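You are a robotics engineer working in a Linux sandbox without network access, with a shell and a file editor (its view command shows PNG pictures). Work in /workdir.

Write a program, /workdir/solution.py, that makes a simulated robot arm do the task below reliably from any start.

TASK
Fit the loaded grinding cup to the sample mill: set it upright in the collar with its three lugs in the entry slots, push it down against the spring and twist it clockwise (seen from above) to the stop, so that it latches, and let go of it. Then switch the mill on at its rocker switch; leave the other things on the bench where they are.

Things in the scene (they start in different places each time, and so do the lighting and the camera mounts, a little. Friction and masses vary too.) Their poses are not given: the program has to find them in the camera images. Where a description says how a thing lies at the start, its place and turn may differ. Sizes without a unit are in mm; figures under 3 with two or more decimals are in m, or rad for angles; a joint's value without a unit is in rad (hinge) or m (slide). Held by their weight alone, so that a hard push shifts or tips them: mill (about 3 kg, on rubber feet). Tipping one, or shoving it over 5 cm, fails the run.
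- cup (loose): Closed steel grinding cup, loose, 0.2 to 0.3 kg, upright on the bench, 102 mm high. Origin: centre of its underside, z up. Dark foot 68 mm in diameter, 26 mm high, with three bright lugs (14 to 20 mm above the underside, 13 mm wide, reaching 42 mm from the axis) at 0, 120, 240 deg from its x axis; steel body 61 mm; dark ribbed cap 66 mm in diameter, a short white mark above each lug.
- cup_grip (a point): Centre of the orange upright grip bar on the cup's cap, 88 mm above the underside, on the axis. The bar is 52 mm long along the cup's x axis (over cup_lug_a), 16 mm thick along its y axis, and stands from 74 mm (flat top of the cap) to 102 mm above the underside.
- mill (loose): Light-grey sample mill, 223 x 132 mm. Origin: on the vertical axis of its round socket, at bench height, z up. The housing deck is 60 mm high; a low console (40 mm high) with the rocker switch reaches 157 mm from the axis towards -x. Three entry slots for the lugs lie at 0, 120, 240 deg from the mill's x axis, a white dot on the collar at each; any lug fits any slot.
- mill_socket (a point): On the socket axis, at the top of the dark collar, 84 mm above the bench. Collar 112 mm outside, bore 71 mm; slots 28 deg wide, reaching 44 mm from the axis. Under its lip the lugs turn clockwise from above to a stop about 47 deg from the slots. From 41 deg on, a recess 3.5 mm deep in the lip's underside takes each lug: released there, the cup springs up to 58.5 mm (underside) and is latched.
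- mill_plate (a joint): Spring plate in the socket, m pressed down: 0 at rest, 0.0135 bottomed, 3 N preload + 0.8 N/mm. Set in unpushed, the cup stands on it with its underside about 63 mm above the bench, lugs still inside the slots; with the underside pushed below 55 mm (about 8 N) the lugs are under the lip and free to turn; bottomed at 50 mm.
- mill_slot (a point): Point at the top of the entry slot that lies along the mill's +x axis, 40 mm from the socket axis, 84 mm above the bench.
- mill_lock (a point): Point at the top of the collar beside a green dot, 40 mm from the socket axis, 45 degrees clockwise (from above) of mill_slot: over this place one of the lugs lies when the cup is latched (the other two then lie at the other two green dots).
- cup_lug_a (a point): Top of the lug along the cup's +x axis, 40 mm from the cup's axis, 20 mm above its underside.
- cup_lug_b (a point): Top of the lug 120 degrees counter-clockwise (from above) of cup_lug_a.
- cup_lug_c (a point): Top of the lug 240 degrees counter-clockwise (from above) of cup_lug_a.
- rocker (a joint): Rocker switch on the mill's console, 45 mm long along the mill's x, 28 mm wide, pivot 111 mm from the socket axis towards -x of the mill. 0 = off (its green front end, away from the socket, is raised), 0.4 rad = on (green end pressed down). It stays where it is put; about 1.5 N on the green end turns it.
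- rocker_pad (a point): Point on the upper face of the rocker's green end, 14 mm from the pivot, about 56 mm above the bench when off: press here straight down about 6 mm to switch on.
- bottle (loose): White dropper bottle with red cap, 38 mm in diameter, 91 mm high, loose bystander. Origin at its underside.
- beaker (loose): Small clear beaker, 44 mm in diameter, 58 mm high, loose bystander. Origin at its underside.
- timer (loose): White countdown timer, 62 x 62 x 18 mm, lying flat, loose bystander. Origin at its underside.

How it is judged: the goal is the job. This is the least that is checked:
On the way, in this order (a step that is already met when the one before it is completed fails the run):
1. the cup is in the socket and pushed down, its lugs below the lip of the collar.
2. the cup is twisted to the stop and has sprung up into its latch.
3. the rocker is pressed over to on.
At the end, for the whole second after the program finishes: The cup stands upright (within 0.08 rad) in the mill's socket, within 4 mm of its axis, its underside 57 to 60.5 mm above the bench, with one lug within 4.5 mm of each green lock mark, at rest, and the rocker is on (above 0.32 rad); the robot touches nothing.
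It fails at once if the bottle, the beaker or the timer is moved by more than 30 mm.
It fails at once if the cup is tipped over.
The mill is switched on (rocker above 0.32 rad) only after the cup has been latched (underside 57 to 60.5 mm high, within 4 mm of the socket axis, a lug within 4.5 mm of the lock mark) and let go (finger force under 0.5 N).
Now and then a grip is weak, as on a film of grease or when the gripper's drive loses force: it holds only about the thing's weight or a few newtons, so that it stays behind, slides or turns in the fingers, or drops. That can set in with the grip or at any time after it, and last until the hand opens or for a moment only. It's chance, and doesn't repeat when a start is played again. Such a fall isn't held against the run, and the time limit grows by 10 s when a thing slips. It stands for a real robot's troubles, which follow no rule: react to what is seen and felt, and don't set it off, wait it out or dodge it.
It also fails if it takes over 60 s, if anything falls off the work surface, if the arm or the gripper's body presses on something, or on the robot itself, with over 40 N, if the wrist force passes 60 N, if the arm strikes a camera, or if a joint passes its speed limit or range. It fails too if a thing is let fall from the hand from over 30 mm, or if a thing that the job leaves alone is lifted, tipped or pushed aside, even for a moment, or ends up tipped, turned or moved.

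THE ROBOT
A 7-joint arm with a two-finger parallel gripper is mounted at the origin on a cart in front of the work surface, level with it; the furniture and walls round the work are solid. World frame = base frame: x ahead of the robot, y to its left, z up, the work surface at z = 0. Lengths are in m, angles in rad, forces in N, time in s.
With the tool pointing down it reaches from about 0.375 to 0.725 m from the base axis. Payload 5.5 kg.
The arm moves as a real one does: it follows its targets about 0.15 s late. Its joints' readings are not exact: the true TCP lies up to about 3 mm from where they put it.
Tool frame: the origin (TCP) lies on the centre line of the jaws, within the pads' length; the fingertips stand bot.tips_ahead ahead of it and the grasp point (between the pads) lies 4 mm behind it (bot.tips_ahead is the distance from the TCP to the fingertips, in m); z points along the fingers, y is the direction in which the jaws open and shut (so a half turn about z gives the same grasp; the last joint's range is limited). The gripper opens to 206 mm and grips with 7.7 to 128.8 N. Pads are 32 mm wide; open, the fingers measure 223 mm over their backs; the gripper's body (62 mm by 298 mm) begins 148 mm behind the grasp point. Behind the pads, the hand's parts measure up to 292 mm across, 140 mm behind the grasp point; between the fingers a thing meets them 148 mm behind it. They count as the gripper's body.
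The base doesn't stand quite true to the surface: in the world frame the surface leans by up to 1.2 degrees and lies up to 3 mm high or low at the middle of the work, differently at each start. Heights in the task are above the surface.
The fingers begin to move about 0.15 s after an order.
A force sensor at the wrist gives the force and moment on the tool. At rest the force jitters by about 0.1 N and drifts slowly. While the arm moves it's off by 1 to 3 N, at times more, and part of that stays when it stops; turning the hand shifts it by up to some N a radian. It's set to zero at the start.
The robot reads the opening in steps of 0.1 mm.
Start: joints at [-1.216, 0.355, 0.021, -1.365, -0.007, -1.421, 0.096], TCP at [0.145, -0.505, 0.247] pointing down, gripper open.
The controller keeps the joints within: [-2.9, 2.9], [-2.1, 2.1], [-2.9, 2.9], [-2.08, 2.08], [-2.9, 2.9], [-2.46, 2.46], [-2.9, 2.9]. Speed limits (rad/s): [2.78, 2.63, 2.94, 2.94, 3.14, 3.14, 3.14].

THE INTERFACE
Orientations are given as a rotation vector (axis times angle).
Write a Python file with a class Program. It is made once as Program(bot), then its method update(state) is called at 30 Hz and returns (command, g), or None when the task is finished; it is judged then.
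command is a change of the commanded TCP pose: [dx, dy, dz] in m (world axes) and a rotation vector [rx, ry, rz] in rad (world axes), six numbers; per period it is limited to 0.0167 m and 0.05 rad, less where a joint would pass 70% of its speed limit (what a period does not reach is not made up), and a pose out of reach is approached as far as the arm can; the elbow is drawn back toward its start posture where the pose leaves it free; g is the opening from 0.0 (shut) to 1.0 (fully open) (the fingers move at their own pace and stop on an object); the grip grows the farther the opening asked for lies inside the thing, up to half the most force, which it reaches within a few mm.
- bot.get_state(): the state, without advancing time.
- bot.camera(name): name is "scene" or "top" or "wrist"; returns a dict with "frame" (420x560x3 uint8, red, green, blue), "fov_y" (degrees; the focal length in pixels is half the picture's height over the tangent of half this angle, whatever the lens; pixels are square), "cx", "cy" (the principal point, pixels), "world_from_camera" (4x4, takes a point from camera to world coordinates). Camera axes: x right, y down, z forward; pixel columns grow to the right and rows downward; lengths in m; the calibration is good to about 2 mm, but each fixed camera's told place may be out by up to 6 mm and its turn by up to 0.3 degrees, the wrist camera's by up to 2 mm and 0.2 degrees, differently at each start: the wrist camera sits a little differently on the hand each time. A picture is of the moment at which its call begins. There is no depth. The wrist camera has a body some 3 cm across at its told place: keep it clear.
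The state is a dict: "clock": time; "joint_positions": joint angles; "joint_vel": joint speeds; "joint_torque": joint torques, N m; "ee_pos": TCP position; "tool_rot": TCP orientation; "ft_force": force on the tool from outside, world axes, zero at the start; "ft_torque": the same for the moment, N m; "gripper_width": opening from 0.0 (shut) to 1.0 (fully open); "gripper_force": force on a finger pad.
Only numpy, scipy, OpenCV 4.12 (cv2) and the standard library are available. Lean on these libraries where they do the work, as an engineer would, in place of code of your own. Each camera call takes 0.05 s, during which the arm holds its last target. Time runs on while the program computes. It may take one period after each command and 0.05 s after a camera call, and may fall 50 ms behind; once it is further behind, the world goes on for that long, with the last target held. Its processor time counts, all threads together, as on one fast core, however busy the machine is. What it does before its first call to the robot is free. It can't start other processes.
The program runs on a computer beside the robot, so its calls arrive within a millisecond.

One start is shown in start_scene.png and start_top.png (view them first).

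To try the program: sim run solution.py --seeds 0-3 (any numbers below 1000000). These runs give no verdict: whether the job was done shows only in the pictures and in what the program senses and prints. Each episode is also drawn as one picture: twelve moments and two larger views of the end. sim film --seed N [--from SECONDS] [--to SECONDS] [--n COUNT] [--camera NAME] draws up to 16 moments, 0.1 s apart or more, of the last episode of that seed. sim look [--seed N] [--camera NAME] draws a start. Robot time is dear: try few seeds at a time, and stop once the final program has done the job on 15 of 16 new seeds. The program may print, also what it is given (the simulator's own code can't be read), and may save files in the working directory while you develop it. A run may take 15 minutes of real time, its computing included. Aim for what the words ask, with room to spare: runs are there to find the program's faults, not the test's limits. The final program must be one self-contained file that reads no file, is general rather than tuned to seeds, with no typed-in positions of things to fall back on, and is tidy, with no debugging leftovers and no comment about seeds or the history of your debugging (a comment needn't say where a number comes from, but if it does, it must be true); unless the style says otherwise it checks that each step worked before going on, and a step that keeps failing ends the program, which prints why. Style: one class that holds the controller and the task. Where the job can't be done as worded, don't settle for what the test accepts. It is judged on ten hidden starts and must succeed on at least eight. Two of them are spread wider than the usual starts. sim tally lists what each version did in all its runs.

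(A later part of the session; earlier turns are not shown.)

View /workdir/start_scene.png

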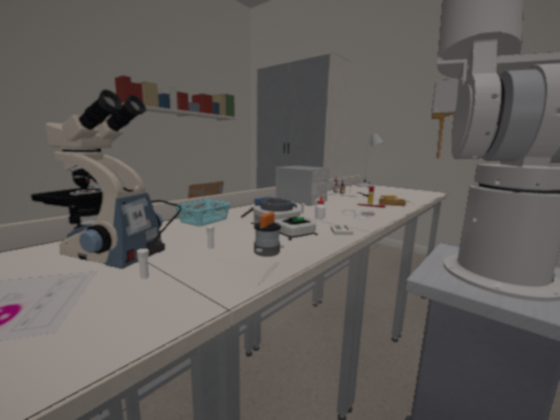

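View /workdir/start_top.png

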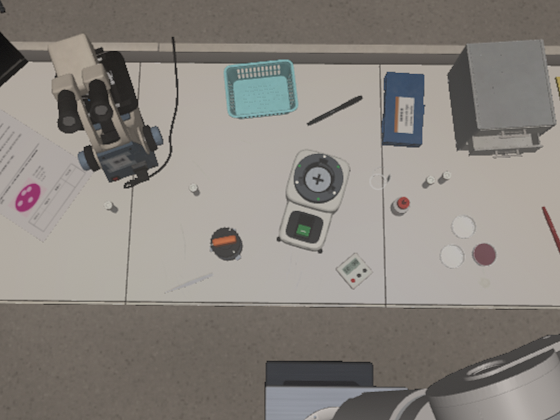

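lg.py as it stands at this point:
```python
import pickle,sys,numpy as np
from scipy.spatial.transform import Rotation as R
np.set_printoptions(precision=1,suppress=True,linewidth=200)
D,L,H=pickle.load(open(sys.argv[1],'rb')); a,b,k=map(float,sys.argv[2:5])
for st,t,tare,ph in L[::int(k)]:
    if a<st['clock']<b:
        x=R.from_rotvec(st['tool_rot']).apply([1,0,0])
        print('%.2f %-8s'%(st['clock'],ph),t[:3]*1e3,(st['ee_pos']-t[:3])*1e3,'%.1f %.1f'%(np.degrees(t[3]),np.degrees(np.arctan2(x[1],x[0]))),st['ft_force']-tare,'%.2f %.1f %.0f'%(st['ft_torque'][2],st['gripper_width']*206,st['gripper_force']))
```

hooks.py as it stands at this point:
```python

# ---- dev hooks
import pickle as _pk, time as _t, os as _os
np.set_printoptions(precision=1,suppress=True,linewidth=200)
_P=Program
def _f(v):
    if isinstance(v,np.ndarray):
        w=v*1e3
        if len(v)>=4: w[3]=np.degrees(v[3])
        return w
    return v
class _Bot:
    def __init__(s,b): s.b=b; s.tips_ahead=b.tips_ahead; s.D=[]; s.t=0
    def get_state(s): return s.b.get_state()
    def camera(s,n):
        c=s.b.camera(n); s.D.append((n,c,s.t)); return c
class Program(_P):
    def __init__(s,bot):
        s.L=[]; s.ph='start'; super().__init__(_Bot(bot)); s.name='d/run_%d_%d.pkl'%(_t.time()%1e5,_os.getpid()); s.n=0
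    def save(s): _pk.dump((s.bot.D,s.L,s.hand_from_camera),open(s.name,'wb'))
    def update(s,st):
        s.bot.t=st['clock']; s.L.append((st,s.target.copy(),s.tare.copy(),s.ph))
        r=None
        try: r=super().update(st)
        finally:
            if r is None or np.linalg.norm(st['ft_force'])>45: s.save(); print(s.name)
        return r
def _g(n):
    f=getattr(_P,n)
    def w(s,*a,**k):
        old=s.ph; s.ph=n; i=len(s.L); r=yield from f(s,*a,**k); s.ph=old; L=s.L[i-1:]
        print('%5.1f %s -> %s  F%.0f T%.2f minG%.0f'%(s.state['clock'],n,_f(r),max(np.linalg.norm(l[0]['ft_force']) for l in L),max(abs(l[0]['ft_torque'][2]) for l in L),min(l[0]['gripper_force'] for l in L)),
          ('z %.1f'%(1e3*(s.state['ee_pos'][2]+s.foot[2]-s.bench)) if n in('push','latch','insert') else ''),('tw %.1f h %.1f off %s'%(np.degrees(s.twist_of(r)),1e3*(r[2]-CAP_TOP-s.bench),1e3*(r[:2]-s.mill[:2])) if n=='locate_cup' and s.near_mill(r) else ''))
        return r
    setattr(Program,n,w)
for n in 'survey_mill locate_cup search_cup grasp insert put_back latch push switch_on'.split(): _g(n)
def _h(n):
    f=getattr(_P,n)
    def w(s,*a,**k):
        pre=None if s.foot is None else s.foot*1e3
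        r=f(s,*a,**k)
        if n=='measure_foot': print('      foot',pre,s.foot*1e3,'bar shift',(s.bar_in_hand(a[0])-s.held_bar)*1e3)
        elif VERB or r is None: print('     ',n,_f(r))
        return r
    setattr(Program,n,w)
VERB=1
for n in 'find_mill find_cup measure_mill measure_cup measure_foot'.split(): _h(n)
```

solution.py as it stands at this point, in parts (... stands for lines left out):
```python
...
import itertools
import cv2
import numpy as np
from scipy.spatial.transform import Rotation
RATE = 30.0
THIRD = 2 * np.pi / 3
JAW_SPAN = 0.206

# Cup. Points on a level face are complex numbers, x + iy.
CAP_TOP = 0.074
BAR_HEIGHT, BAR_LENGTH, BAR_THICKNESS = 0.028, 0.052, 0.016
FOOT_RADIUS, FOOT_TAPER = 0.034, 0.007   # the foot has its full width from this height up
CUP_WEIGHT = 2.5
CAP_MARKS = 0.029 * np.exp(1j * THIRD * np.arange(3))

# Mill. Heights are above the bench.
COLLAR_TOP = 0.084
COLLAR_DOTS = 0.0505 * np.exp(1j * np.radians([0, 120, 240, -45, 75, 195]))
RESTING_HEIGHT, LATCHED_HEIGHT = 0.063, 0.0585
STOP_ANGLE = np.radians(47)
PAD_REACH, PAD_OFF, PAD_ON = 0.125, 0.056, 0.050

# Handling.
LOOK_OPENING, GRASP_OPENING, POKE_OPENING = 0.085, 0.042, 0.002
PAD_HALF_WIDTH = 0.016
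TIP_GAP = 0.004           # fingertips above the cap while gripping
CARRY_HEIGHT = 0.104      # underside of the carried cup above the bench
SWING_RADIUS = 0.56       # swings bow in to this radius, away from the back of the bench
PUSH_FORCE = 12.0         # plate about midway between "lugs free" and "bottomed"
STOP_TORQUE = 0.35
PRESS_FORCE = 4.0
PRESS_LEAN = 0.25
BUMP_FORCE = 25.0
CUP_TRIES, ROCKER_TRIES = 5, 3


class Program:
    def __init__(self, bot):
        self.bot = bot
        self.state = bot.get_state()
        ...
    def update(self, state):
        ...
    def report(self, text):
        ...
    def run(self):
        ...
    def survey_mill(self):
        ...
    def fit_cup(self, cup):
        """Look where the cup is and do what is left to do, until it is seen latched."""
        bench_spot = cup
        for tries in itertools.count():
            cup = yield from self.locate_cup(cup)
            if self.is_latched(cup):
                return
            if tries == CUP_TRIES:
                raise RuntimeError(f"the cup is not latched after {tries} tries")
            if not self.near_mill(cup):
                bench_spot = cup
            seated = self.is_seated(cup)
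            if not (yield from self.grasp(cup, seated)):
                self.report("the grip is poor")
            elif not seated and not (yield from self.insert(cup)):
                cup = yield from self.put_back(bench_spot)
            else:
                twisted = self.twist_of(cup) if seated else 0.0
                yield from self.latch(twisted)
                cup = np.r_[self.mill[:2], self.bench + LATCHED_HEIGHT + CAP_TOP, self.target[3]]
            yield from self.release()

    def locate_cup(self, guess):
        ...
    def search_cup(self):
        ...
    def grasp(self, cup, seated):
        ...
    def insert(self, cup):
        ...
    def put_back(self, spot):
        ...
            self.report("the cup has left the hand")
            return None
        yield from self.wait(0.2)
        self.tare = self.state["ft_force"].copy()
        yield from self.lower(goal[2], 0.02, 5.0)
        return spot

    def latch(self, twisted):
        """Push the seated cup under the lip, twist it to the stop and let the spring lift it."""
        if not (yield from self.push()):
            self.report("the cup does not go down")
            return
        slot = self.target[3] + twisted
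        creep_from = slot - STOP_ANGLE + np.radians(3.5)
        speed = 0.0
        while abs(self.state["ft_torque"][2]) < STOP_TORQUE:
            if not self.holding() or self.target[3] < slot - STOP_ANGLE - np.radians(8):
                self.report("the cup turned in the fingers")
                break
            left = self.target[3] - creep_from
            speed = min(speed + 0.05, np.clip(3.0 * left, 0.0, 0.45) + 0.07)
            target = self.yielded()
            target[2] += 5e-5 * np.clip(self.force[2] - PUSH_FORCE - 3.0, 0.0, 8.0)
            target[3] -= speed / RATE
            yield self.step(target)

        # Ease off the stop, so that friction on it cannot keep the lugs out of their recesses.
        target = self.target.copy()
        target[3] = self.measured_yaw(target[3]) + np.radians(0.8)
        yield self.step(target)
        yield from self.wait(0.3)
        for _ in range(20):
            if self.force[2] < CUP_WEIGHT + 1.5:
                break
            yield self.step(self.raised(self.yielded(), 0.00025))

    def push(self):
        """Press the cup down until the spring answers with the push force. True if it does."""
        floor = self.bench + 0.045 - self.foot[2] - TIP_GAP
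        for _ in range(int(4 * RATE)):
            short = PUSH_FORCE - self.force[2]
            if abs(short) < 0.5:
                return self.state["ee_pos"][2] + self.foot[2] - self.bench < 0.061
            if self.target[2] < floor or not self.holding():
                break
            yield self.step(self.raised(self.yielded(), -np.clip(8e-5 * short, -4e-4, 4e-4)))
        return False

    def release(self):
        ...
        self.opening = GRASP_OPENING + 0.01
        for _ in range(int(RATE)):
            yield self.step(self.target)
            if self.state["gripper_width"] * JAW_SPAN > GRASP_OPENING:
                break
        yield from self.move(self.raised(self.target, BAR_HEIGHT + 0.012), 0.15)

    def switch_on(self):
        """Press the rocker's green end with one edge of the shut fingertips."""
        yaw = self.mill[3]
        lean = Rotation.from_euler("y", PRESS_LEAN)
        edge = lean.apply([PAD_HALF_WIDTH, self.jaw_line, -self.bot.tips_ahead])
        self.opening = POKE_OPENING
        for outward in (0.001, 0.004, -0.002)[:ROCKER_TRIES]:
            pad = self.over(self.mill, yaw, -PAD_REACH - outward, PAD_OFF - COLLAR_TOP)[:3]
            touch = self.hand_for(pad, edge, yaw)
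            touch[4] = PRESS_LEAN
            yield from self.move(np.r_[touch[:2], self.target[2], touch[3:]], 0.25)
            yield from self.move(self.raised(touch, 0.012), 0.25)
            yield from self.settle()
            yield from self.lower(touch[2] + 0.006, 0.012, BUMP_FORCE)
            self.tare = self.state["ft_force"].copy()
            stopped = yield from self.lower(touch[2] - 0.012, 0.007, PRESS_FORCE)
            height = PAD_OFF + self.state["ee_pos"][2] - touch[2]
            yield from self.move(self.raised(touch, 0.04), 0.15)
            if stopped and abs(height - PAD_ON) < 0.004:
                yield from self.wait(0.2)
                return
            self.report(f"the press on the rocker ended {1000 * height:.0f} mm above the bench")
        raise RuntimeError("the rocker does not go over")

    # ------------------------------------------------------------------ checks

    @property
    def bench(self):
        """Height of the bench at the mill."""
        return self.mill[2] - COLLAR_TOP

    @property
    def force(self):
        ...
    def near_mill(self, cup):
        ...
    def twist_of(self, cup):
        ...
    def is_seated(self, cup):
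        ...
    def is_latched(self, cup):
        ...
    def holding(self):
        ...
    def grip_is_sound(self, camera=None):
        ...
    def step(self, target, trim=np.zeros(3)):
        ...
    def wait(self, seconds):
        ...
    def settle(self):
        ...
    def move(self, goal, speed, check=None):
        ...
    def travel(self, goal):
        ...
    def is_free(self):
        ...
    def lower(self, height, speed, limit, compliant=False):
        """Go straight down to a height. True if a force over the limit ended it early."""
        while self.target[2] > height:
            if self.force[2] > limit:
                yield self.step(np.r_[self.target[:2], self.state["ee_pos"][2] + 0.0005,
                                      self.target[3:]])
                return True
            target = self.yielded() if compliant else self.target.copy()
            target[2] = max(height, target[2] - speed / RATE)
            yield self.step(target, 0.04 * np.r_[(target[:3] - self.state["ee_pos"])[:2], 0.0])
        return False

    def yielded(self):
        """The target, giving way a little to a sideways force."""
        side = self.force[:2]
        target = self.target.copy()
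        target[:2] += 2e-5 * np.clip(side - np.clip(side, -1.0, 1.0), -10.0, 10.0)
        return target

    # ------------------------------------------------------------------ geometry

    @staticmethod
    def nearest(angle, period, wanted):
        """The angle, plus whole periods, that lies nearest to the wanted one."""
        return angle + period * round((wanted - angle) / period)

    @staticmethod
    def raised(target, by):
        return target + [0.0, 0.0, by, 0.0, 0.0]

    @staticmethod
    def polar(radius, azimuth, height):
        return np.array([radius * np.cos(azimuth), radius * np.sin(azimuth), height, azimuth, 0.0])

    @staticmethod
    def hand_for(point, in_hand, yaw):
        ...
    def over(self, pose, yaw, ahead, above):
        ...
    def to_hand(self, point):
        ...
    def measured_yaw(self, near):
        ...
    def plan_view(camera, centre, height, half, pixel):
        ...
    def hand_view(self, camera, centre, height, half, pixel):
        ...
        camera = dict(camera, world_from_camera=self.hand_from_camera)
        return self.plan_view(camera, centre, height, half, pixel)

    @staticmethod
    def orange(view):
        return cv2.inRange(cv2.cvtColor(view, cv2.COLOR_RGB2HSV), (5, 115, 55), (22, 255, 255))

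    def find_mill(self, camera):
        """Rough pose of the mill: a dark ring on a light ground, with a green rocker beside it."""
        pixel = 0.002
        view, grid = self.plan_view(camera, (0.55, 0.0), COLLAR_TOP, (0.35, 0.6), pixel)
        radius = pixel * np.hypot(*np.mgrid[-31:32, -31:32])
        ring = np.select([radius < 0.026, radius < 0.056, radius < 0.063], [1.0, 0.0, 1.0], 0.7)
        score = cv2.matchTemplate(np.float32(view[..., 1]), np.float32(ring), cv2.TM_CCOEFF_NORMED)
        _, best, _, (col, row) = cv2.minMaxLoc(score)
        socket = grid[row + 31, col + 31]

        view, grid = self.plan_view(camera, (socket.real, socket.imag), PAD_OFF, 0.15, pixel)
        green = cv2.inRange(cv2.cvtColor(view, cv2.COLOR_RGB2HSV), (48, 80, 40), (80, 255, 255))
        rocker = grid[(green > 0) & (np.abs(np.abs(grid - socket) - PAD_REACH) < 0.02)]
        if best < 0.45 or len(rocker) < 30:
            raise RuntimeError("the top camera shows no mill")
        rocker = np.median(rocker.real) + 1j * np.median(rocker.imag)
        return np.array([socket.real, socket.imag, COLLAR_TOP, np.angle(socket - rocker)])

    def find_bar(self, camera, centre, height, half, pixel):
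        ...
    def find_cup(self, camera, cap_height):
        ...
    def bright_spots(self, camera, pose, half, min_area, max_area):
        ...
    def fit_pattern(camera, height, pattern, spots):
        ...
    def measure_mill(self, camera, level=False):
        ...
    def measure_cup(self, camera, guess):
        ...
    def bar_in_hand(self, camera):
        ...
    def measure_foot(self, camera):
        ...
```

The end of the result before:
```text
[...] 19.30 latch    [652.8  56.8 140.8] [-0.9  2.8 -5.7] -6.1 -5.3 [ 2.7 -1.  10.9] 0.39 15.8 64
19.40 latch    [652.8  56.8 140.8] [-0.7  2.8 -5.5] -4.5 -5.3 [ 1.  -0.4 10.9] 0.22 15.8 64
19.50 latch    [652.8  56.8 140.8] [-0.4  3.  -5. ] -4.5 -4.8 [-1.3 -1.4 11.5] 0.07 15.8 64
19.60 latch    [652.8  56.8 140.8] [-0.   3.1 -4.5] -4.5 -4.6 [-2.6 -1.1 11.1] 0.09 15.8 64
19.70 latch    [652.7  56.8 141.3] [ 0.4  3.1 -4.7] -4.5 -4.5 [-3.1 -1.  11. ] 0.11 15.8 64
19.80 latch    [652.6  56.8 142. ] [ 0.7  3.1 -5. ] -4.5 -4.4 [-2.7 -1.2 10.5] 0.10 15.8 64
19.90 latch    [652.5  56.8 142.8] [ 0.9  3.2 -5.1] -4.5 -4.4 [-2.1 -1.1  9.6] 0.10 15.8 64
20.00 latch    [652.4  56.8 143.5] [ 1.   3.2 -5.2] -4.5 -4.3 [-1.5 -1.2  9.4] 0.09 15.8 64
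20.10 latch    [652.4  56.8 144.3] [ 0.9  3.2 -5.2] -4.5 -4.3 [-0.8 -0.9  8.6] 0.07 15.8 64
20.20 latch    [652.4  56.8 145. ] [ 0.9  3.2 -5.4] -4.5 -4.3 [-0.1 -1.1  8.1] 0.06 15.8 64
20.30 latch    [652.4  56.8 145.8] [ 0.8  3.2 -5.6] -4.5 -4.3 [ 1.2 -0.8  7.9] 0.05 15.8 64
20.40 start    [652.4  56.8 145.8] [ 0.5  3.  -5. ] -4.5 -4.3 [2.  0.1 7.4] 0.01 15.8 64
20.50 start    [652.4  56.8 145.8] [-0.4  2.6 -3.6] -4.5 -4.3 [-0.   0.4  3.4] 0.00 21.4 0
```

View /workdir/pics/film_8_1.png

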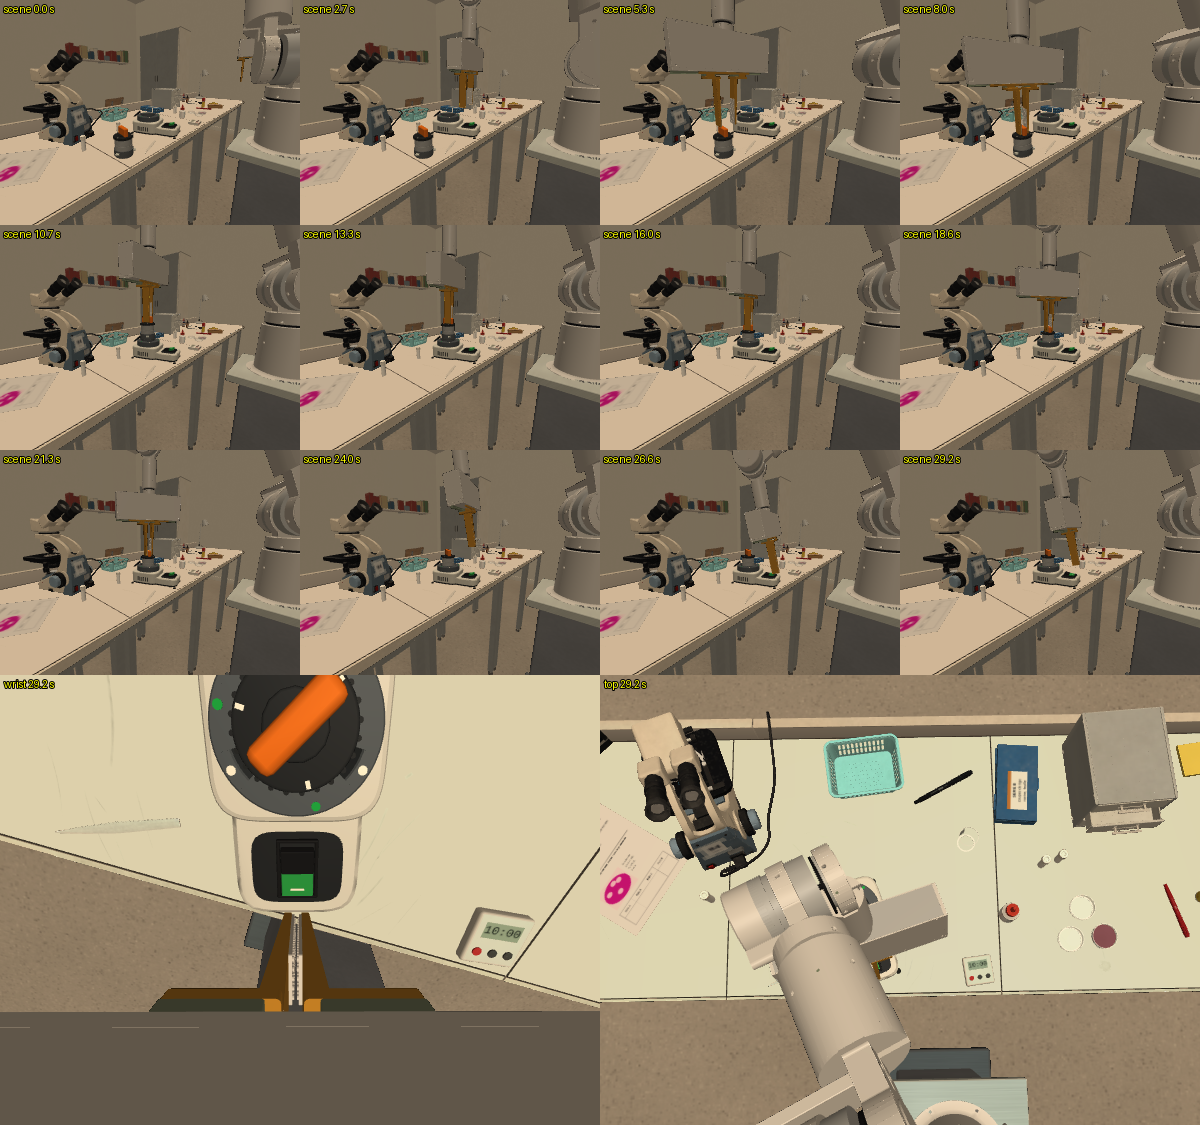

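```bash
cd /workdir; python3 - <<'E'
s=open('solution.py').read()
def rep(a,b):
    global s
    assert s.count(a)==1,a
    s=s.replace(a,b)
rep("CAP_MARKS = 0.029 *","CAP_MARKS = 0.02914 *")
rep("PUSH_FORCE = 12.0 ","PUSH_FORCE = 11.5 ")
rep("PRESS_FORCE = 4.0","PRESS_FORCE = 6.0")
rep("CUP_TRIES, ROCKER_TRIES = 5, 3","CUP_TRIES = 5")
rep("yield from self.latch(twisted)","yield from self.latch(twisted, PUSH_FORCE + 0.7 * min(tries, 2))")
rep("def latch(self, twisted):","def latch(self, twisted, push_force):")
rep("yield from self.push())","yield from self.push(push_force))")
rep("def push(self):","def push(self, push_force):")
rep("5e-5 * np.clip(self.force[2] - PUSH_FORCE - 3.0, 0.0, 8.0)","6e-5 * np.clip(self.force[2] - push_force, -2.0, 6.0)")
rep("short = PUSH_FORCE - self.force[2]","short = push_force - self.force[2]")
rep("""            if abs(short) < 0.5:
""","""            if short < 0.5:
                yield self.step(self.halted())
""")
rep("""                yield self.step(np.r_[self.target[:2], self.state["ee_pos"][2] + 0.0005,
                                      self.target[3:]])
""","""                yield self.step(self.raised(self.halted(), 0.0005))
""")
rep("-np.clip(8e-5 * short, -4e-4, 4e-4)","-min(1e-4 * short, 4e-4)")
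rep("""    def yielded(self):""","""    def halted(self):
        \"\"\"The target, drawn back to the height that the lagging arm has reached.\"\"\"
        return np.r_[self.target[:2], self.state["ee_pos"][2], self.target[3:]]

    def yielded(self):""")
a=s.index("    def switch_on"); b=s.index("    # ------------------------------------------------------------------ checks")
s=s[:a]+'''    def switch_on(self):
        """Press the rocker's green end with one edge of the shut fingertips."""
        yaw = self.mill[3]
        lean = Rotation.from_euler("y", PRESS_LEAN)
        edge = lean.apply([PAD_HALF_WIDTH, self.jaw_line, -self.bot.tips_ahead])
        self.opening = POKE_OPENING
        off_length = None
        for outward in (0.001, 0.004, -0.002):
            pad = self.over(self.mill, yaw, -PAD_REACH - outward, PAD_OFF - COLLAR_TOP)[:3]
            touch = self.hand_for(pad, edge, yaw)
            touch[4] = PRESS_LEAN
            above = self.raised(touch, 0.04)
            yield from self.move(np.r_[touch[:2], self.target[2], touch[3:]], 0.25)
            yield from self.move(above, 0.25)
            yield from self.settle()
            off_length = off_length or self.green_length(self.bot.camera("wrist"))
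            yield from self.move(self.raised(touch, 0.012), 0.1)
            yield from self.settle()
            self.tare = self.state["ft_force"].copy()
            stopped = yield from self.lower(touch[2] - 0.012, 0.008, PRESS_FORCE)
            yield from self.move(above, 0.1)
            yield from self.settle()
            if stopped and self.green_length(self.bot.camera("wrist")) < off_length - 0.0025:
                return
            self.report("the rocker is not seen to be on")
        raise RuntimeError("the rocker does not go over")

'''+s[b:]
rep("""        green = cv2.inRange(cv2.cvtColor(view, cv2.COLOR_RGB2HSV), (48, 80, 40), (80, 255, 255))
        rocker = grid[(green > 0) &""","""        rocker = grid[(self.green(view) > 0) &""")
rep("""    def find_mill(self""","""    @staticmethod
    def green(view):
        return cv2.inRange(cv2.cvtColor(view, cv2.COLOR_RGB2HSV), (48, 80, 40), (80, 255, 255))

    def find_mill(self""")
s+='''
    def green_length(self, camera):
        """Apparent length of the rocker's green end. Seen from the socket, it shrinks when on."""
        pad = self.over(self.mill, self.mill[3], -PAD_REACH, PAD_OFF - COLLAR_TOP)
        view, grid = self.plan_view(camera, pad[:2], pad[2], 0.03, 0.0005)
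        along = (grid[self.green(view) > 0] * np.exp(-1j * self.mill[3])).real
        if len(along) < 500:
            raise RuntimeError("the wrist camera does not show the rocker")
        return np.ptp(np.percentile(along, [2, 98]))
'''
open('solution.py','w').write(s)
h=open('hooks.py').read()
h=h.replace("elif VERB or","elif n=='green_length': print('      green %.1f'%(r*1e3))\n        elif VERB or").replace("measure_foot'.split","measure_foot green_length'.split").replace("VERB=1","VERB=0")
open('hooks.py','w').write(h)
E
cat solution.py hooks.py > dev.py; sim run dev.py --seeds 3,8,11,13,14,17 | grep -v drawn
```

```text
seed 3: ran (29.2 s)
  peaks (forces smoothed over 0.04 s; joint_speed as a share of its limit): {'wrist_N': 13.39, 'joint_speed': 0.34}
  printed:
      3.0 survey_mill -> None  F3 T0.02 minG0  
      4.2 locate_cup -> [592.1 243.2  71.4  -8.1]  F3 T0.01 minG0  
      6.8 grasp -> True  F6 T0.02 minG0  
          foot [  0.9   1.3 -85.7] [  3.2   1.3 -85.7] bar shift [0. 0. 0.]
     13.9 insert -> True  F5 T0.02 minG64 z 64.8 
     15.3 push -> True  F8 T0.02 minG64 z 50.9 
     19.6 latch -> None  F12 T0.48 minG64 z 53.1 
     21.6 locate_cup -> [537.8 100.7 128.8 -40.5]  F2 T0.02 minG0  tw 43.8 h 58.2 off [-0.1  0.7]
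          green 24.0
          green 20.7
     27.9 switch_on -> None  F14 T0.10 minG0  
     27.9 s: cup latched, mill switched on
    d/run_15884_1549.pkl
seed 8: ran (29.32 s)
  peaks (forces smoothed over 0.04 s; joint_speed as a share of its limit): {'wrist_N': 13.45, 'joint_speed': 0.24}
  printed:
      3.1 survey_mill -> None  F3 T0.02 minG0  
      4.4 locate_cup -> [582.3 -74.5  71.9 162.5]  F4 T0.03 minG0  
      6.9 grasp -> True  F10 T0.03 minG0  
          foot [  0.6   1.8 -86.2] [  0.5   1.8 -86.2] bar shift [0.3 0.  0.1]
     15.3 insert -> True  F10 T0.05 minG64 z 65.0 
     16.6 push -> True  F9 T0.02 minG64 z 52.5 
     20.7 latch -> None  F13 T0.39 minG64 z 54.6 
     22.3 locate_cup -> [ 643.6  135.9  130.6 -154.8]  F3 T0.03 minG0  tw 46.4 h 58.9 off [-0.1  0.9]
          green 24.6
          green 21.2
     28.0 switch_on -> None  F13 T0.07 minG0  
     28.0 s: cup latched, mill switched on
    d/run_15884_1546.pkl
seed 11: ran (29.03 s)
  peaks (forces smoothed over 0.04 s; joint_speed as a share of its limit): {'wrist_N': 13.18, 'joint_speed': 0.33}
  printed:
      2.9 survey_mill -> None  F4 T0.02 minG0  
      4.3 locate_cup -> [ 499.2 -177.6   72.   -30.6]  F3 T0.01 minG0  
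      6.9 grasp -> True  F10 T0.02 minG0  
          foot [  0.6   0.6 -85.9] [  1.5   0.6 -85.9] bar shift [-0.2  0.  -0. ]
     14.6 insert -> True  F12 T0.04 minG64 z 64.8 
     15.6 push -> True  F9 T0.01 minG64 z 55.0 
     19.8 latch -> None  F13 T0.47 minG64 z 57.0 
     21.9 locate_cup -> [548.4  47.8 127.3 -65.5]  F2 T0.02 minG0  tw 46.6 h 58.3 off [-1.3  1.1]
          green 24.4
          green 20.5
     27.7 switch_on -> None  F14 T0.17 minG0  
     27.7 s: cup latched, mill switched on
    d/run_15884_1548.pkl
seed 13: ran (30.12 s)
  peaks (forces smoothed over 0.04 s; joint_speed as a share of its limit): {'wrist_N': 15.07, 'joint_speed': 0.32}
  printed:
      3.4 survey_mill -> None  F4 T0.02 minG0  
      5.0 locate_cup -> [503.8 453.4  74.8 177.2]  F3 T0.02 minG0  
      7.4 grasp -> True  F3 T0.03 minG0  
          foot [  0.9  -0.  -86.1] [  1.1  -0.  -86.1] bar shift [0.  0.  0.1]
     15.7 insert -> True  F5 T0.04 minG64 z 65.2 
     17.2 push -> True  F9 T0.06 minG64 z 50.8 
     21.5 latch -> None  F13 T0.45 minG64 z 56.6 
     23.1 locate_cup -> [ 573.8  171.   131.9 -176.8]  F3 T0.03 minG0  tw 47.2 h 58.5 off [ 0.6 -1. ]
          green 24.2
          green 20.9
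     28.8 switch_on -> None  F16 T0.20 minG0  
     28.8 s: cup latched, mill switched on
    d/run_15884_1550.pkl
seed 14: ran (29.48 s)
  peaks (forces smoothed over 0.04 s; joint_speed as a share of its limit): {'wrist_N': 22.49, 'joint_speed': 0.25}
  printed:
      3.3 survey_mill -> None  F3 T0.02 minG0  
      4.7 locate_cup -> [ 572.4  -32.4   73.  -176.1]  F4 T0.02 minG0  
      7.2 grasp -> True  F5 T0.02 minG0  
          foot [  0.5   0.9 -86.2] [  1.9   0.9 -86.2] bar shift [0.  0.  0.1]
     15.0 insert -> True  F5 T0.02 minG64 z 65.1 
     16.4 push -> True  F8 T0.03 minG64 z 51.6 
     20.6 latch -> None  F12 T0.38 minG64 z 57.0 
     22.2 locate_cup -> [ 542.5  194.5  130.7 -152.7]  F3 T0.02 minG0  tw 47.2 h 58.7 off [-0.1 -0.3]
          green 23.5
          green 20.0
     28.1 switch_on -> None  F14 T0.07 minG0  
     28.1 s: cup latched, mill switched on
    d/run_15928_1579.pkl
seed 17: ran (30.2 s)
  peaks (forces smoothed over 0.04 s; joint_speed as a share of its limit): {'wrist_N': 14.52, 'joint_speed': 0.33}
  printed:
      3.1 survey_mill -> None  F4 T0.02 minG0  
      4.6 locate_cup -> [ 523.3 -161.9   69.9  -37.9]  F4 T0.02 minG0  
      7.2 grasp -> True  F4 T0.02 minG0  
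          foot [  0.5   1.4 -86.3] [ -0.    1.4 -86.3] bar shift [ 0.   0.3 -0. ]
     15.3 insert -> True  F4 T0.02 minG64 z 65.1 
     16.6 push -> True  F9 T0.02 minG64 z 52.4 
     20.8 latch -> None  F15 T0.37 minG64 z 54.9 
     22.9 locate_cup -> [658.7  91.3 134.1 -51.6]  F2 T0.02 minG0  tw 46.2 h 59.2 off [0.5 0.1]
          green 24.6
          green 20.7
     28.9 switch_on -> None  F14 T0.09 minG0  
     28.9 s: cup latched, mill switched on
    d/run_15929_1582.pkl
6 run
```

```bash
cd /workdir; python3 lg.py d/run_15884_1549.pkl 11.3 20.2 4; echo; python3 lg.py d/run_15884_1548.pkl 12.0 16.4 3; echo;  python3 lg.py d/run_15884_1546.pkl 12.6 15.6 4
```

```text
11.38 insert   [534.8  98.6 175.7] [-0.8  1.3  2.4] 3.3 3.4 [-0.   0.4  0.2] 0.01 15.8 64
11.52 insert   [534.8  98.6 174.1] [ 0.7 -0.5  3. ] 3.3 3.3 [-0.   0.1 -0. ] -0.01 15.8 64
11.65 insert   [534.8  98.6 172.5] [ 2.  -2.   3.2] 3.3 3.2 [ 0.5 -0.7  0.2] 0.00 15.8 64
11.78 insert   [534.8  98.6 170.9] [ 0.8 -2.2  2.3] 3.3 3.2 [-0.5 -0.4 -0.3] 0.00 15.8 64
11.92 insert   [534.8  98.6 169.3] [-0.1 -0.7  2. ] 3.3 3.3 [0.3 0.1 0.1] -0.00 15.8 64
12.05 insert   [534.8  98.6 167.7] [-0.2  0.5  2. ] 3.3 3.3 [-0.3 -0.2 -0.2] 0.00 15.8 64
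12.18 insert   [534.8  98.6 166.1] [-0.2  0.8  1.9] 3.3 3.3 [-0.4 -0.3  0.1] 0.00 15.8 64
12.32 insert   [534.8  98.6 164.5] [-0.3  0.7  1.8] 3.3 3.3 [-0.3 -0.2  0. ] 0.00 15.8 64
12.45 insert   [534.8  98.6 162.9] [-0.3  0.6  1.8] 3.3 3.3 [-0.1 -0.4  0. ] -0.00 15.8 64
12.58 insert   [534.8  98.6 161.3] [-0.2  0.6  1.8] 3.3 3.3 [-0.2 -0.  -0.3] 0.00 15.8 64
12.72 insert   [534.8  98.6 159.7] [-0.2  0.5  1.8] 3.3 3.3 [-0.3  0.1  0.1] -0.00 15.8 64
12.85 insert   [534.8  98.6 158.1] [-0.2  0.4  1.8] 3.3 3.3 [-0.5 -0.3 -0. ] -0.00 15.8 64
12.98 insert   [534.8  98.6 156.5] [-0.2  0.3  1.8] 3.3 3.3 [-0.1 -0.1  0. ] -0.00 15.8 64
13.12 insert   [534.8  98.6 154.9] [-0.1  0.3  1.8] 3.3 3.3 [-0.5 -0.2 -0. ] -0.01 15.8 64
13.25 insert   [534.8  98.6 153.3] [-0.1  0.2  1.8] 3.3 3.3 [-0.5 -0.4 -0. ] -0.00 15.8 64
13.38 insert   [534.8  98.6 151.7] [-0.1  0.2  1.8] 3.3 3.3 [-0.1 -0.4  0.1] 0.00 15.8 64
13.52 insert   [534.8  98.6 150.1] [-0.1  0.2  1.8] 3.3 3.3 [-0.2 -0.3 -0.2] 0.00 15.8 64
13.65 insert   [534.8  98.6 148.5] [-0.1  0.1  1.8] 3.3 3.3 [ 0.1 -0.1 -0.2] 0.00 15.8 64
13.78 insert   [534.8  98.6 146.9] [-0.   0.1  1.8] 3.3 3.3 [-0.4 -0.5  0.5] -0.00 15.8 64
13.92 insert   [534.8  98.6 145.3] [-0.   0.1  1.8] 3.3 3.3 [-0.2 -0.1  0.1] 0.00 15.8 64
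14.05 push     [534.8  98.6 143.7] [-0.   0.1  1.8] 3.3 3.3 [-0.7  0.1  0.3] 0.01 15.8 64
14.18 push     [534.8  98.6 142.1] [-0.   0.1  1.8] 3.3 3.3 [-0.4 -0.2  3.1] 0.01 15.8 64
14.32 push     [534.8  98.6 140.5] [0.1 0.  1.9] 3.3 3.3 [-0.8 -0.3  4. ] 0.01 15.8 64
14.45 push     [534.8  98.6 138.9] [0.1 0.  1.9] 3.3 3.3 [-1.  -0.4  5.1] 0.01 15.8 64
14.58 push     [534.8  98.6 137.3] [0.1 0.  1.9] 3.3 3.3 [-1.  -0.7  6.5] 0.01 15.8 64
14.72 push     [534.8  98.6 135.7] [0.1 0.  1.9] 3.3 3.3 [-1.4 -0.4  7.8] 0.02 15.8 64
14.85 push     [534.8  98.6 134.4] [0.2 0.  1.7] 3.3 3.3 [-1.2 -1.   9. ] 0.01 15.8 64
14.98 push     [534.7  98.6 133.5] [0.2 0.  1.3] 3.3 3.3 [-1.  -0.6  9.8] 0.01 15.8 64
15.12 push     [534.7  98.6 133. ] [0.3 0.  1. ] 3.3 3.3 [-1.  -0.7 10.6] 0.01 15.8 64
15.25 push     [534.7  98.6 132.7] [0.3 0.  0.7] 3.3 3.3 [-1.3 -0.7 11. ] 0.00 15.8 64
15.38 latch    [534.7  98.6 133.3] [ 0.3  0.  -0.1] 3.0 3.3 [-0.7 -0.6 11.3] 0.02 15.8 64
15.52 latch    [534.7  98.6 133.2] [0.1 0.  0.1] 1.3 2.9 [ 0.4 -0.3 11.3] 0.02 15.8 64
15.65 latch    [534.7  98.6 133.1] [-0.9 -0.2 -0.4] -1.9 1.2 [ 1.7  0.4 12.5] 0.03 15.8 64
15.78 latch    [535.   98.6 133.7] [-1.5 -1.  -1.4] -5.9 -1.9 [ 4.4 -2.2 11.8] 0.13 15.8 64
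15.92 latch    [535.1  98.5 133.7] [-1.2 -0.7 -1.5] -9.9 -5.7 [-1.5 -1.2 11.6] 0.05 15.8 64
16.05 latch    [535.   98.5 133.8] [-0.9 -0.3 -1.7] -13.9 -9.6 [-2.4 -0.5 11.4] 0.05 15.8 64
16.18 latch    [534.9  98.5 133.8] [-0.5 -0.  -1.7] -17.8 -13.6 [-1.6 -0.6 12. ] 0.05 15.8 64
16.32 latch    [534.9  98.5 134. ] [-0.3  0.1 -1.9] -21.8 -17.5 [-1.9 -0.3 12.1] 0.06 15.8 64
16.45 latch    [534.8  98.5 134.1] [ 0.2  0.1 -1.9] -25.8 -21.5 [-1.7  0.3 12. ] 0.05 15.8 64
16.58 latch    [534.7  98.5 134.2] [ 0.2  0.1 -1.7] -29.8 -25.5 [-1.8  0.4 11.9] 0.05 15.8 64
16.72 latch    [534.6  98.5 134.3] [ 0.2  0.1 -1.7] -33.6 -29.4 [-1.4 -0.1 12.2] 0.05 15.8 64
16.85 latch    [534.6  98.5 134.3] [ 0.2  0.2 -1.7] -36.3 -33.1 [-1.3  1.1 11.2] 0.06 15.8 64
16.98 latch    [534.6  98.5 134.3] [ 0.2  0.2 -1.7] -38.1 -35.8 [-1.6  0.8 11.7] 0.05 15.8 64
17.12 latch    [534.5  98.5 134.5] [ 0.2  0.2 -1.8] -39.3 -37.7 [-1.1  0.8 12. ] 0.05 15.8 64
17.25 latch    [534.5  98.5 134.5] [ 0.2  0.2 -1.8] -40.1 -39.0 [-1.2  1.1 11.5] 0.06 15.8 64
17.38 latch    [534.5  98.6 134.5] [ 0.2  0.2 -1.8] -40.6 -39.9 [-1.5  1.6 11.7] 0.07 15.8 64
17.52 latch    [534.5  98.6 134.6] [ 0.2  0.1 -1.9] -41.1 -40.6 [-1.5  2.2 11.5] 0.07 15.8 64
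17.65 latch    [534.4  98.6 134.6] [ 0.2  1.  -2. ] -41.7 -41.1 [-0.2 -2.3 11.9] -0.01 15.8 64
17.78 latch    [534.4  98.5 134.8] [ 0.2  2.3 -2.4] -42.2 -41.6 [-0.4 -2.1 12.1] 0.04 15.8 64
17.92 latch    [534.4  98.5 134.9] [ 0.4  2.5 -2.8] -42.7 -42.1 [-1.5 -1.4 12.2] 0.04 15.8 64
18.05 latch    [534.4  98.5 135.1] [ 0.7  2.7 -3.1] -43.3 -42.7 [-2.2 -1.4 12.4] 0.05 15.8 64
18.18 latch    [534.3  98.4 135.4] [ 0.8  2.7 -3.6] -43.8 -43.2 [-1.1 -1.6 13.7] 0.15 15.8 64
18.32 latch    [534.3  98.4 136. ] [ 0.8  2.6 -4.1] -44.4 -43.7 [-0.7 -1.9 12.8] 0.17 15.8 64
18.45 latch    [534.3  98.3 135.9] [ 0.9  2.6 -3.5] -44.9 -44.2 [-0.7 -2.6  9.6] 0.29 15.8 64
18.58 latch    [534.3  98.2 135.6] [ 1.1  2.6 -3.1] -43.8 -44.7 [ 0.5 -2.3 10.8] 0.48 15.8 64
18.72 latch    [534.3  98.2 135.6] [ 1.   2.6 -3.1] -43.8 -44.3 [ 2.  -1.9 11.4] 0.12 15.8 64
18.85 latch    [534.3  98.2 135.6] [ 0.9  2.5 -3. ] -43.8 -44.0 [ 2.6 -1.6 11.2] 0.04 15.8 64
18.98 latch    [534.4  98.1 136.3] [ 0.8  2.5 -3.7] -43.8 -43.9 [ 2.1 -1.3 11. ] 0.01 15.8 64
19.12 latch    [534.4  98.1 137.3] [ 1.   2.7 -4.4] -43.8 -43.8 [-1.2 -1.9 10.8] 0.05 15.8 64
19.25 latch    [534.4  98.  138.3] [ 0.9  2.7 -4.6] -43.8 -43.8 [ 0.1 -1.8 10.7] 0.02 15.8 64
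19.38 latch    [534.4  98.  139.3] [ 0.8  2.7 -4.8] -43.8 -43.8 [ 1.2 -1.5  9.9] -0.00 15.8 64
19.52 latch    [534.5  98.  140.3] [ 0.6  2.7 -5.1] -43.8 -43.8 [ 1.9 -1.1  9.1] 0.01 15.8 64
19.65 start    [534.5  98.  140.6] [ 0.3  2.7 -4.6] -43.8 -43.7 [ 2.4 -0.8  8.5] 0.06 15.8 64
19.78 start    [534.5  98.  140.6] [-0.4  2.3 -4.2] -43.8 -43.8 [-1.2 -2.6  8. ] -0.02 27.9 2
19.92 start    [534.5  98.  142.8] [-0.7  1.8 -5.5] -43.8 -43.8 [-1.5 -1.4  5. ] -0.00 49.9 1
20.05 start    [534.5  98.  156.3] [ -3.3   0.7 -15.6] -43.8 -43.8 [-0.8  0.2  1.4] -0.00 51.8 0
20.18 start    [534.5  98.  172.7] [ -3.3  -0.1 -18.5] -43.8 -43.8 [-0.3 -1.1  1.2] 0.00 52.0 0

12.05 insert   [547.9  46.6 174.3] [-0.6 -1.8  2.4] -18.9 -19.1 [-0.4  0.1  0.1] 0.00 15.8 64
12.15 insert   [547.9  46.6 173.1] [-0.2 -0.4  2.8] -18.9 -19.0 [-0.5  0.2  0.5] -0.00 15.8 64
12.25 insert   [547.9  46.6 171.9] [1.4 1.  3.1] -18.9 -19.0 [0.  0.1 0.3] -0.00 15.8 64
12.35 insert   [547.9  46.6 170.7] [1.2 1.4 2.7] -18.9 -18.9 [-0.1 -0.1  0.3] -0.00 15.8 64
12.45 insert   [547.9  46.6 169.5] [0.3 1.3 2.1] -18.9 -18.9 [-0.6  0.1  0.2] 0.00 15.8 64
12.55 insert   [547.9  46.6 168.3] [-0.2  1.1  1.8] -18.9 -18.9 [-0.7 -0.1  0.2] 0.01 15.8 64
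12.65 insert   [547.9  46.6 167.1] [-0.1  0.9  1.8] -18.9 -18.9 [-0.3  0.3 -0. ] -0.00 15.8 64
12.75 insert   [547.9  46.6 165.9] [0.  0.8 1.8] -18.9 -18.9 [ 0.   0.1 -0.2] 0.00 15.8 64
12.85 insert   [547.9  46.6 164.7] [0.  0.7 1.8] -18.9 -18.9 [-0.1  0.3  0. ] 0.00 15.8 64
12.95 insert   [547.9  46.6 163.5] [-0.   0.6  1.7] -18.9 -18.9 [-0.2  0.2  0. ] -0.00 15.8 64
13.05 insert   [547.9  46.6 162.3] [-0.1  0.5  1.7] -18.9 -18.9 [0.2 0.1 0.1] 0.00 15.8 64
13.15 insert   [547.9  46.6 161.1] [-0.1  0.5  1.7] -18.9 -18.9 [-0.1  0.3  0.2] 0.01 15.8 64
13.25 insert   [547.9  46.6 159.9] [-0.   0.4  1.7] -18.9 -18.9 [-0.5  0.4  0.4] -0.00 15.8 64
13.35 insert   [547.9  46.6 158.7] [-0.   0.4  1.7] -18.9 -18.9 [-0.1  0.3 -0.2] 0.00 15.8 64
13.45 insert   [547.9  46.6 157.5] [-0.   0.3  1.7] -18.9 -18.9 [ 0.1  0.5 -0.1] 0.01 15.8 64
13.55 insert   [547.9  46.6 156.3] [-0.   0.3  1.7] -18.9 -18.9 [-0.3  0.1  0.3] 0.00 15.8 64
13.65 insert   [547.9  46.6 155.1] [-0.   0.2  1.7] -18.9 -18.9 [-0.1 -0.   0.1] -0.00 15.8 64
13.75 insert   [547.9  46.6 153.9] [-0.   0.2  1.7] -18.9 -18.9 [-0.2  0.1 -0. ] -0.00 15.8 64
13.85 insert   [547.9  46.6 152.7] [-0.   0.2  1.7] -18.9 -18.9 [-0.1  0.3 -0.1] -0.00 15.8 64
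13.95 insert   [547.9  46.6 151.5] [-0.   0.1  1.7] -18.9 -18.9 [ 0.1  0.3 -0.3] 0.00 15.8 64
14.05 insert   [547.9  46.6 150.3] [-0.   0.1  1.7] -18.9 -18.9 [-0.4  0.4  0.3] 0.00 15.8 64
14.15 insert   [547.9  46.6 149.1] [-0.   0.1  1.7] -18.9 -18.9 [-0.2  0.1 -0.1] -0.00 15.8 64
14.25 insert   [547.9  46.6 147.9] [-0.   0.1  1.7] -18.9 -18.9 [0.  0.4 0.2] 0.00 15.8 64
14.35 insert   [547.9  46.6 146.7] [-0.   0.1  1.7] -18.9 -18.9 [-0.3  0.5 -0.1] 0.00 15.8 64
14.45 insert   [547.9  46.6 145.5] [-0.   0.1  1.7] -18.9 -18.9 [-0.2  0.3  0.2] -0.00 15.8 64
14.55 insert   [547.9  46.6 144.3] [0.  0.  1.7] -18.9 -18.9 [-0.3 -0.4  3.2] -0.01 15.8 64
14.65 push     [547.9  46.6 143.1] [0.1 0.  1.8] -18.9 -18.9 [-0.7  0.3  4.1] 0.01 15.8 64
14.75 push     [547.9  46.6 141.9] [0.1 0.  1.9] -18.9 -18.9 [-0.8  0.5  4.8] 0.01 15.8 64
14.85 push     [547.9  46.6 140.7] [0.1 0.  1.9] -18.9 -18.9 [-1.   0.6  6. ] 0.01 15.8 64
14.95 push     [547.9  46.6 139.5] [ 0.1 -0.   1.8] -18.9 -18.9 [-0.7  0.2  7.1] -0.00 15.8 64
15.05 push     [547.9  46.6 138.3] [ 0.1 -0.   1.8] -18.9 -18.9 [-1.1  0.   7.7] -0.00 15.8 64
15.15 push     [547.9  46.6 137.3] [ 0.1 -0.   1.7] -18.9 -18.9 [-1.2  0.1  8.9] 0.00 15.8 64
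15.25 push     [547.9  46.6 136.6] [ 0.1 -0.   1.4] -18.9 -18.9 [-1.2  0.4  9.3] 0.01 15.8 64
15.35 push     [547.9  46.6 136. ] [ 0.2 -0.   1.2] -18.9 -18.9 [-1.4  0.3 10. ] 0.00 15.8 64
15.45 push     [547.9  46.6 135.6] [ 0.2 -0.   1. ] -18.9 -18.9 [-1.4 -0.  10.5] 0.00 15.8 64
15.55 push     [547.9  46.6 135.3] [ 0.2 -0.1  0.8] -18.9 -18.9 [-1.4  0.3 10.8] 0.01 15.8 64
15.65 latch    [547.8  46.6 136. ] [ 0.2 -0.1 -0.1] -19.0 -18.9 [-0.9  0.4 10.9] -0.00 15.8 64
15.75 latch    [547.8  46.6 135.9] [ 0.1 -0.1 -0. ] -19.9 -18.9 [ 0.4  0.1 11.1] 0.02 15.8 64
15.85 latch    [547.8  46.6 135.8] [-0.2 -0.1 -0. ] -21.6 -19.6 [ 1.1  0.3 11.7] 0.03 15.8 64
15.95 latch    [547.9  46.6 135.9] [-1.  -0.2 -0.5] -24.2 -21.0 [ 4.2  0.7 13. ] 0.11 15.8 64
16.05 latch    [548.1  46.6 136.1] [-1.3 -0.2 -1.2] -27.1 -23.2 [ 6.3  1.7 12.1] 0.17 15.8 64
16.15 latch    [548.3  46.6 136.1] [-1.2 -0.1 -1.3] -30.1 -25.9 [ 1.4  1.4 11.7] 0.08 15.8 64
16.25 latch    [548.3  46.6 136.2] [-0.8  0.  -1.5] -33.1 -28.8 [ 0.6  0.8 11.5] 0.06 15.8 64
16.35 latch    [548.3  46.6 136.3] [-0.5  0.1 -1.6] -36.1 -31.8 [ 0.5  0.7 12.5] 0.04 15.8 64

12.70 insert   [644.2 132.7 178. ] [-0.5 -0.3  2.5] 71.5 71.5 [-0.2  0.5 -0.5] 0.01 15.8 64
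12.83 insert   [644.2 132.7 176.4] [-1.9 -0.4  2.4] 71.5 71.5 [-0.8  0.4 -0.4] 0.00 15.8 64
12.97 insert   [644.2 132.7 174.8] [-0.6  0.2  2.3] 71.5 71.5 [ 0.1  0.4 -0.6] -0.01 15.8 64
13.10 insert   [644.2 132.7 173.2] [0.2 0.6 2.4] 71.5 71.5 [-0.2  0.6 -0.8] -0.01 15.8 64
13.23 insert   [644.2 132.7 171.6] [0.9 0.7 2.7] 71.5 71.5 [-0.3  0.4 -0.9] 0.00 15.8 64
13.37 insert   [644.2 132.7 170. ] [1.7 0.9 3.2] 71.5 71.5 [-0.2 -0.4  0.3] 0.00 15.8 64
13.50 insert   [644.2 132.7 168.4] [1.1 0.7 2.9] 71.5 71.5 [-0.  -0.7 -0. ] -0.01 15.8 64
13.63 insert   [644.2 132.7 166.8] [0.  0.3 2.2] 71.5 71.5 [-0.1 -0.5  0.3] -0.00 15.8 64
13.77 insert   [644.2 132.7 165.2] [-0.2  0.2  2.1] 71.5 71.5 [-0.5 -0.   0.3] -0.01 15.8 64
13.90 insert   [644.2 132.7 163.6] [-0.1  0.2  2.2] 71.5 71.5 [-0.1 -0.   0.1] -0.01 15.8 64
14.03 insert   [644.2 132.7 162. ] [-0.1  0.2  2.1] 71.5 71.5 [-0.5 -0.1  0.1] -0.01 15.8 64
14.17 insert   [644.2 132.7 160.4] [-0.2  0.1  2. ] 71.5 71.5 [-0.4 -0.3  0. ] -0.01 15.8 64
14.30 insert   [644.2 132.7 158.8] [-0.1  0.1  2.1] 71.5 71.5 [-0.1 -0.3  0.2] 0.01 15.8 64
14.43 insert   [644.2 132.7 157.2] [-0.1  0.1  2.1] 71.5 71.5 [ 0.1 -0.5 -0.1] 0.01 15.8 64
14.57 insert   [644.2 132.7 155.6] [-0.1  0.1  2. ] 71.5 71.5 [-0.3  0.   0.1] -0.00 15.8 64
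14.70 insert   [644.2 132.7 154. ] [-0.1  0.1  2. ] 71.5 71.5 [-0.2 -0.4  0.1] -0.00 15.8 64
14.83 insert   [644.2 132.7 152.4] [-0.1  0.   2. ] 71.5 71.5 [-0.3 -0.3 -0.2] -0.00 15.8 64
14.97 insert   [644.2 132.7 150.8] [-0.1  0.   2. ] 71.5 71.5 [-0.2 -0.3  0.1] -0.00 15.8 64
15.10 insert   [644.2 132.7 149.2] [-0.  0.  2.] 71.5 71.5 [-0.1 -0.4 -0.1] 0.01 15.8 64
15.23 insert   [644.2 132.7 147.6] [-0.  0.  2.] 71.5 71.5 [-0.4 -0.4  0.2] 0.00 15.8 64
15.37 push     [644.2 132.7 146. ] [-0.  0.  2.] 71.5 71.5 [-0.3 -0.2 -0.1] 0.00 15.8 64
15.50 push     [644.2 132.7 144.4] [ 0.  -0.   2.1] 71.5 71.5 [-0.5 -0.2  3.6] -0.00 15.8 64
```

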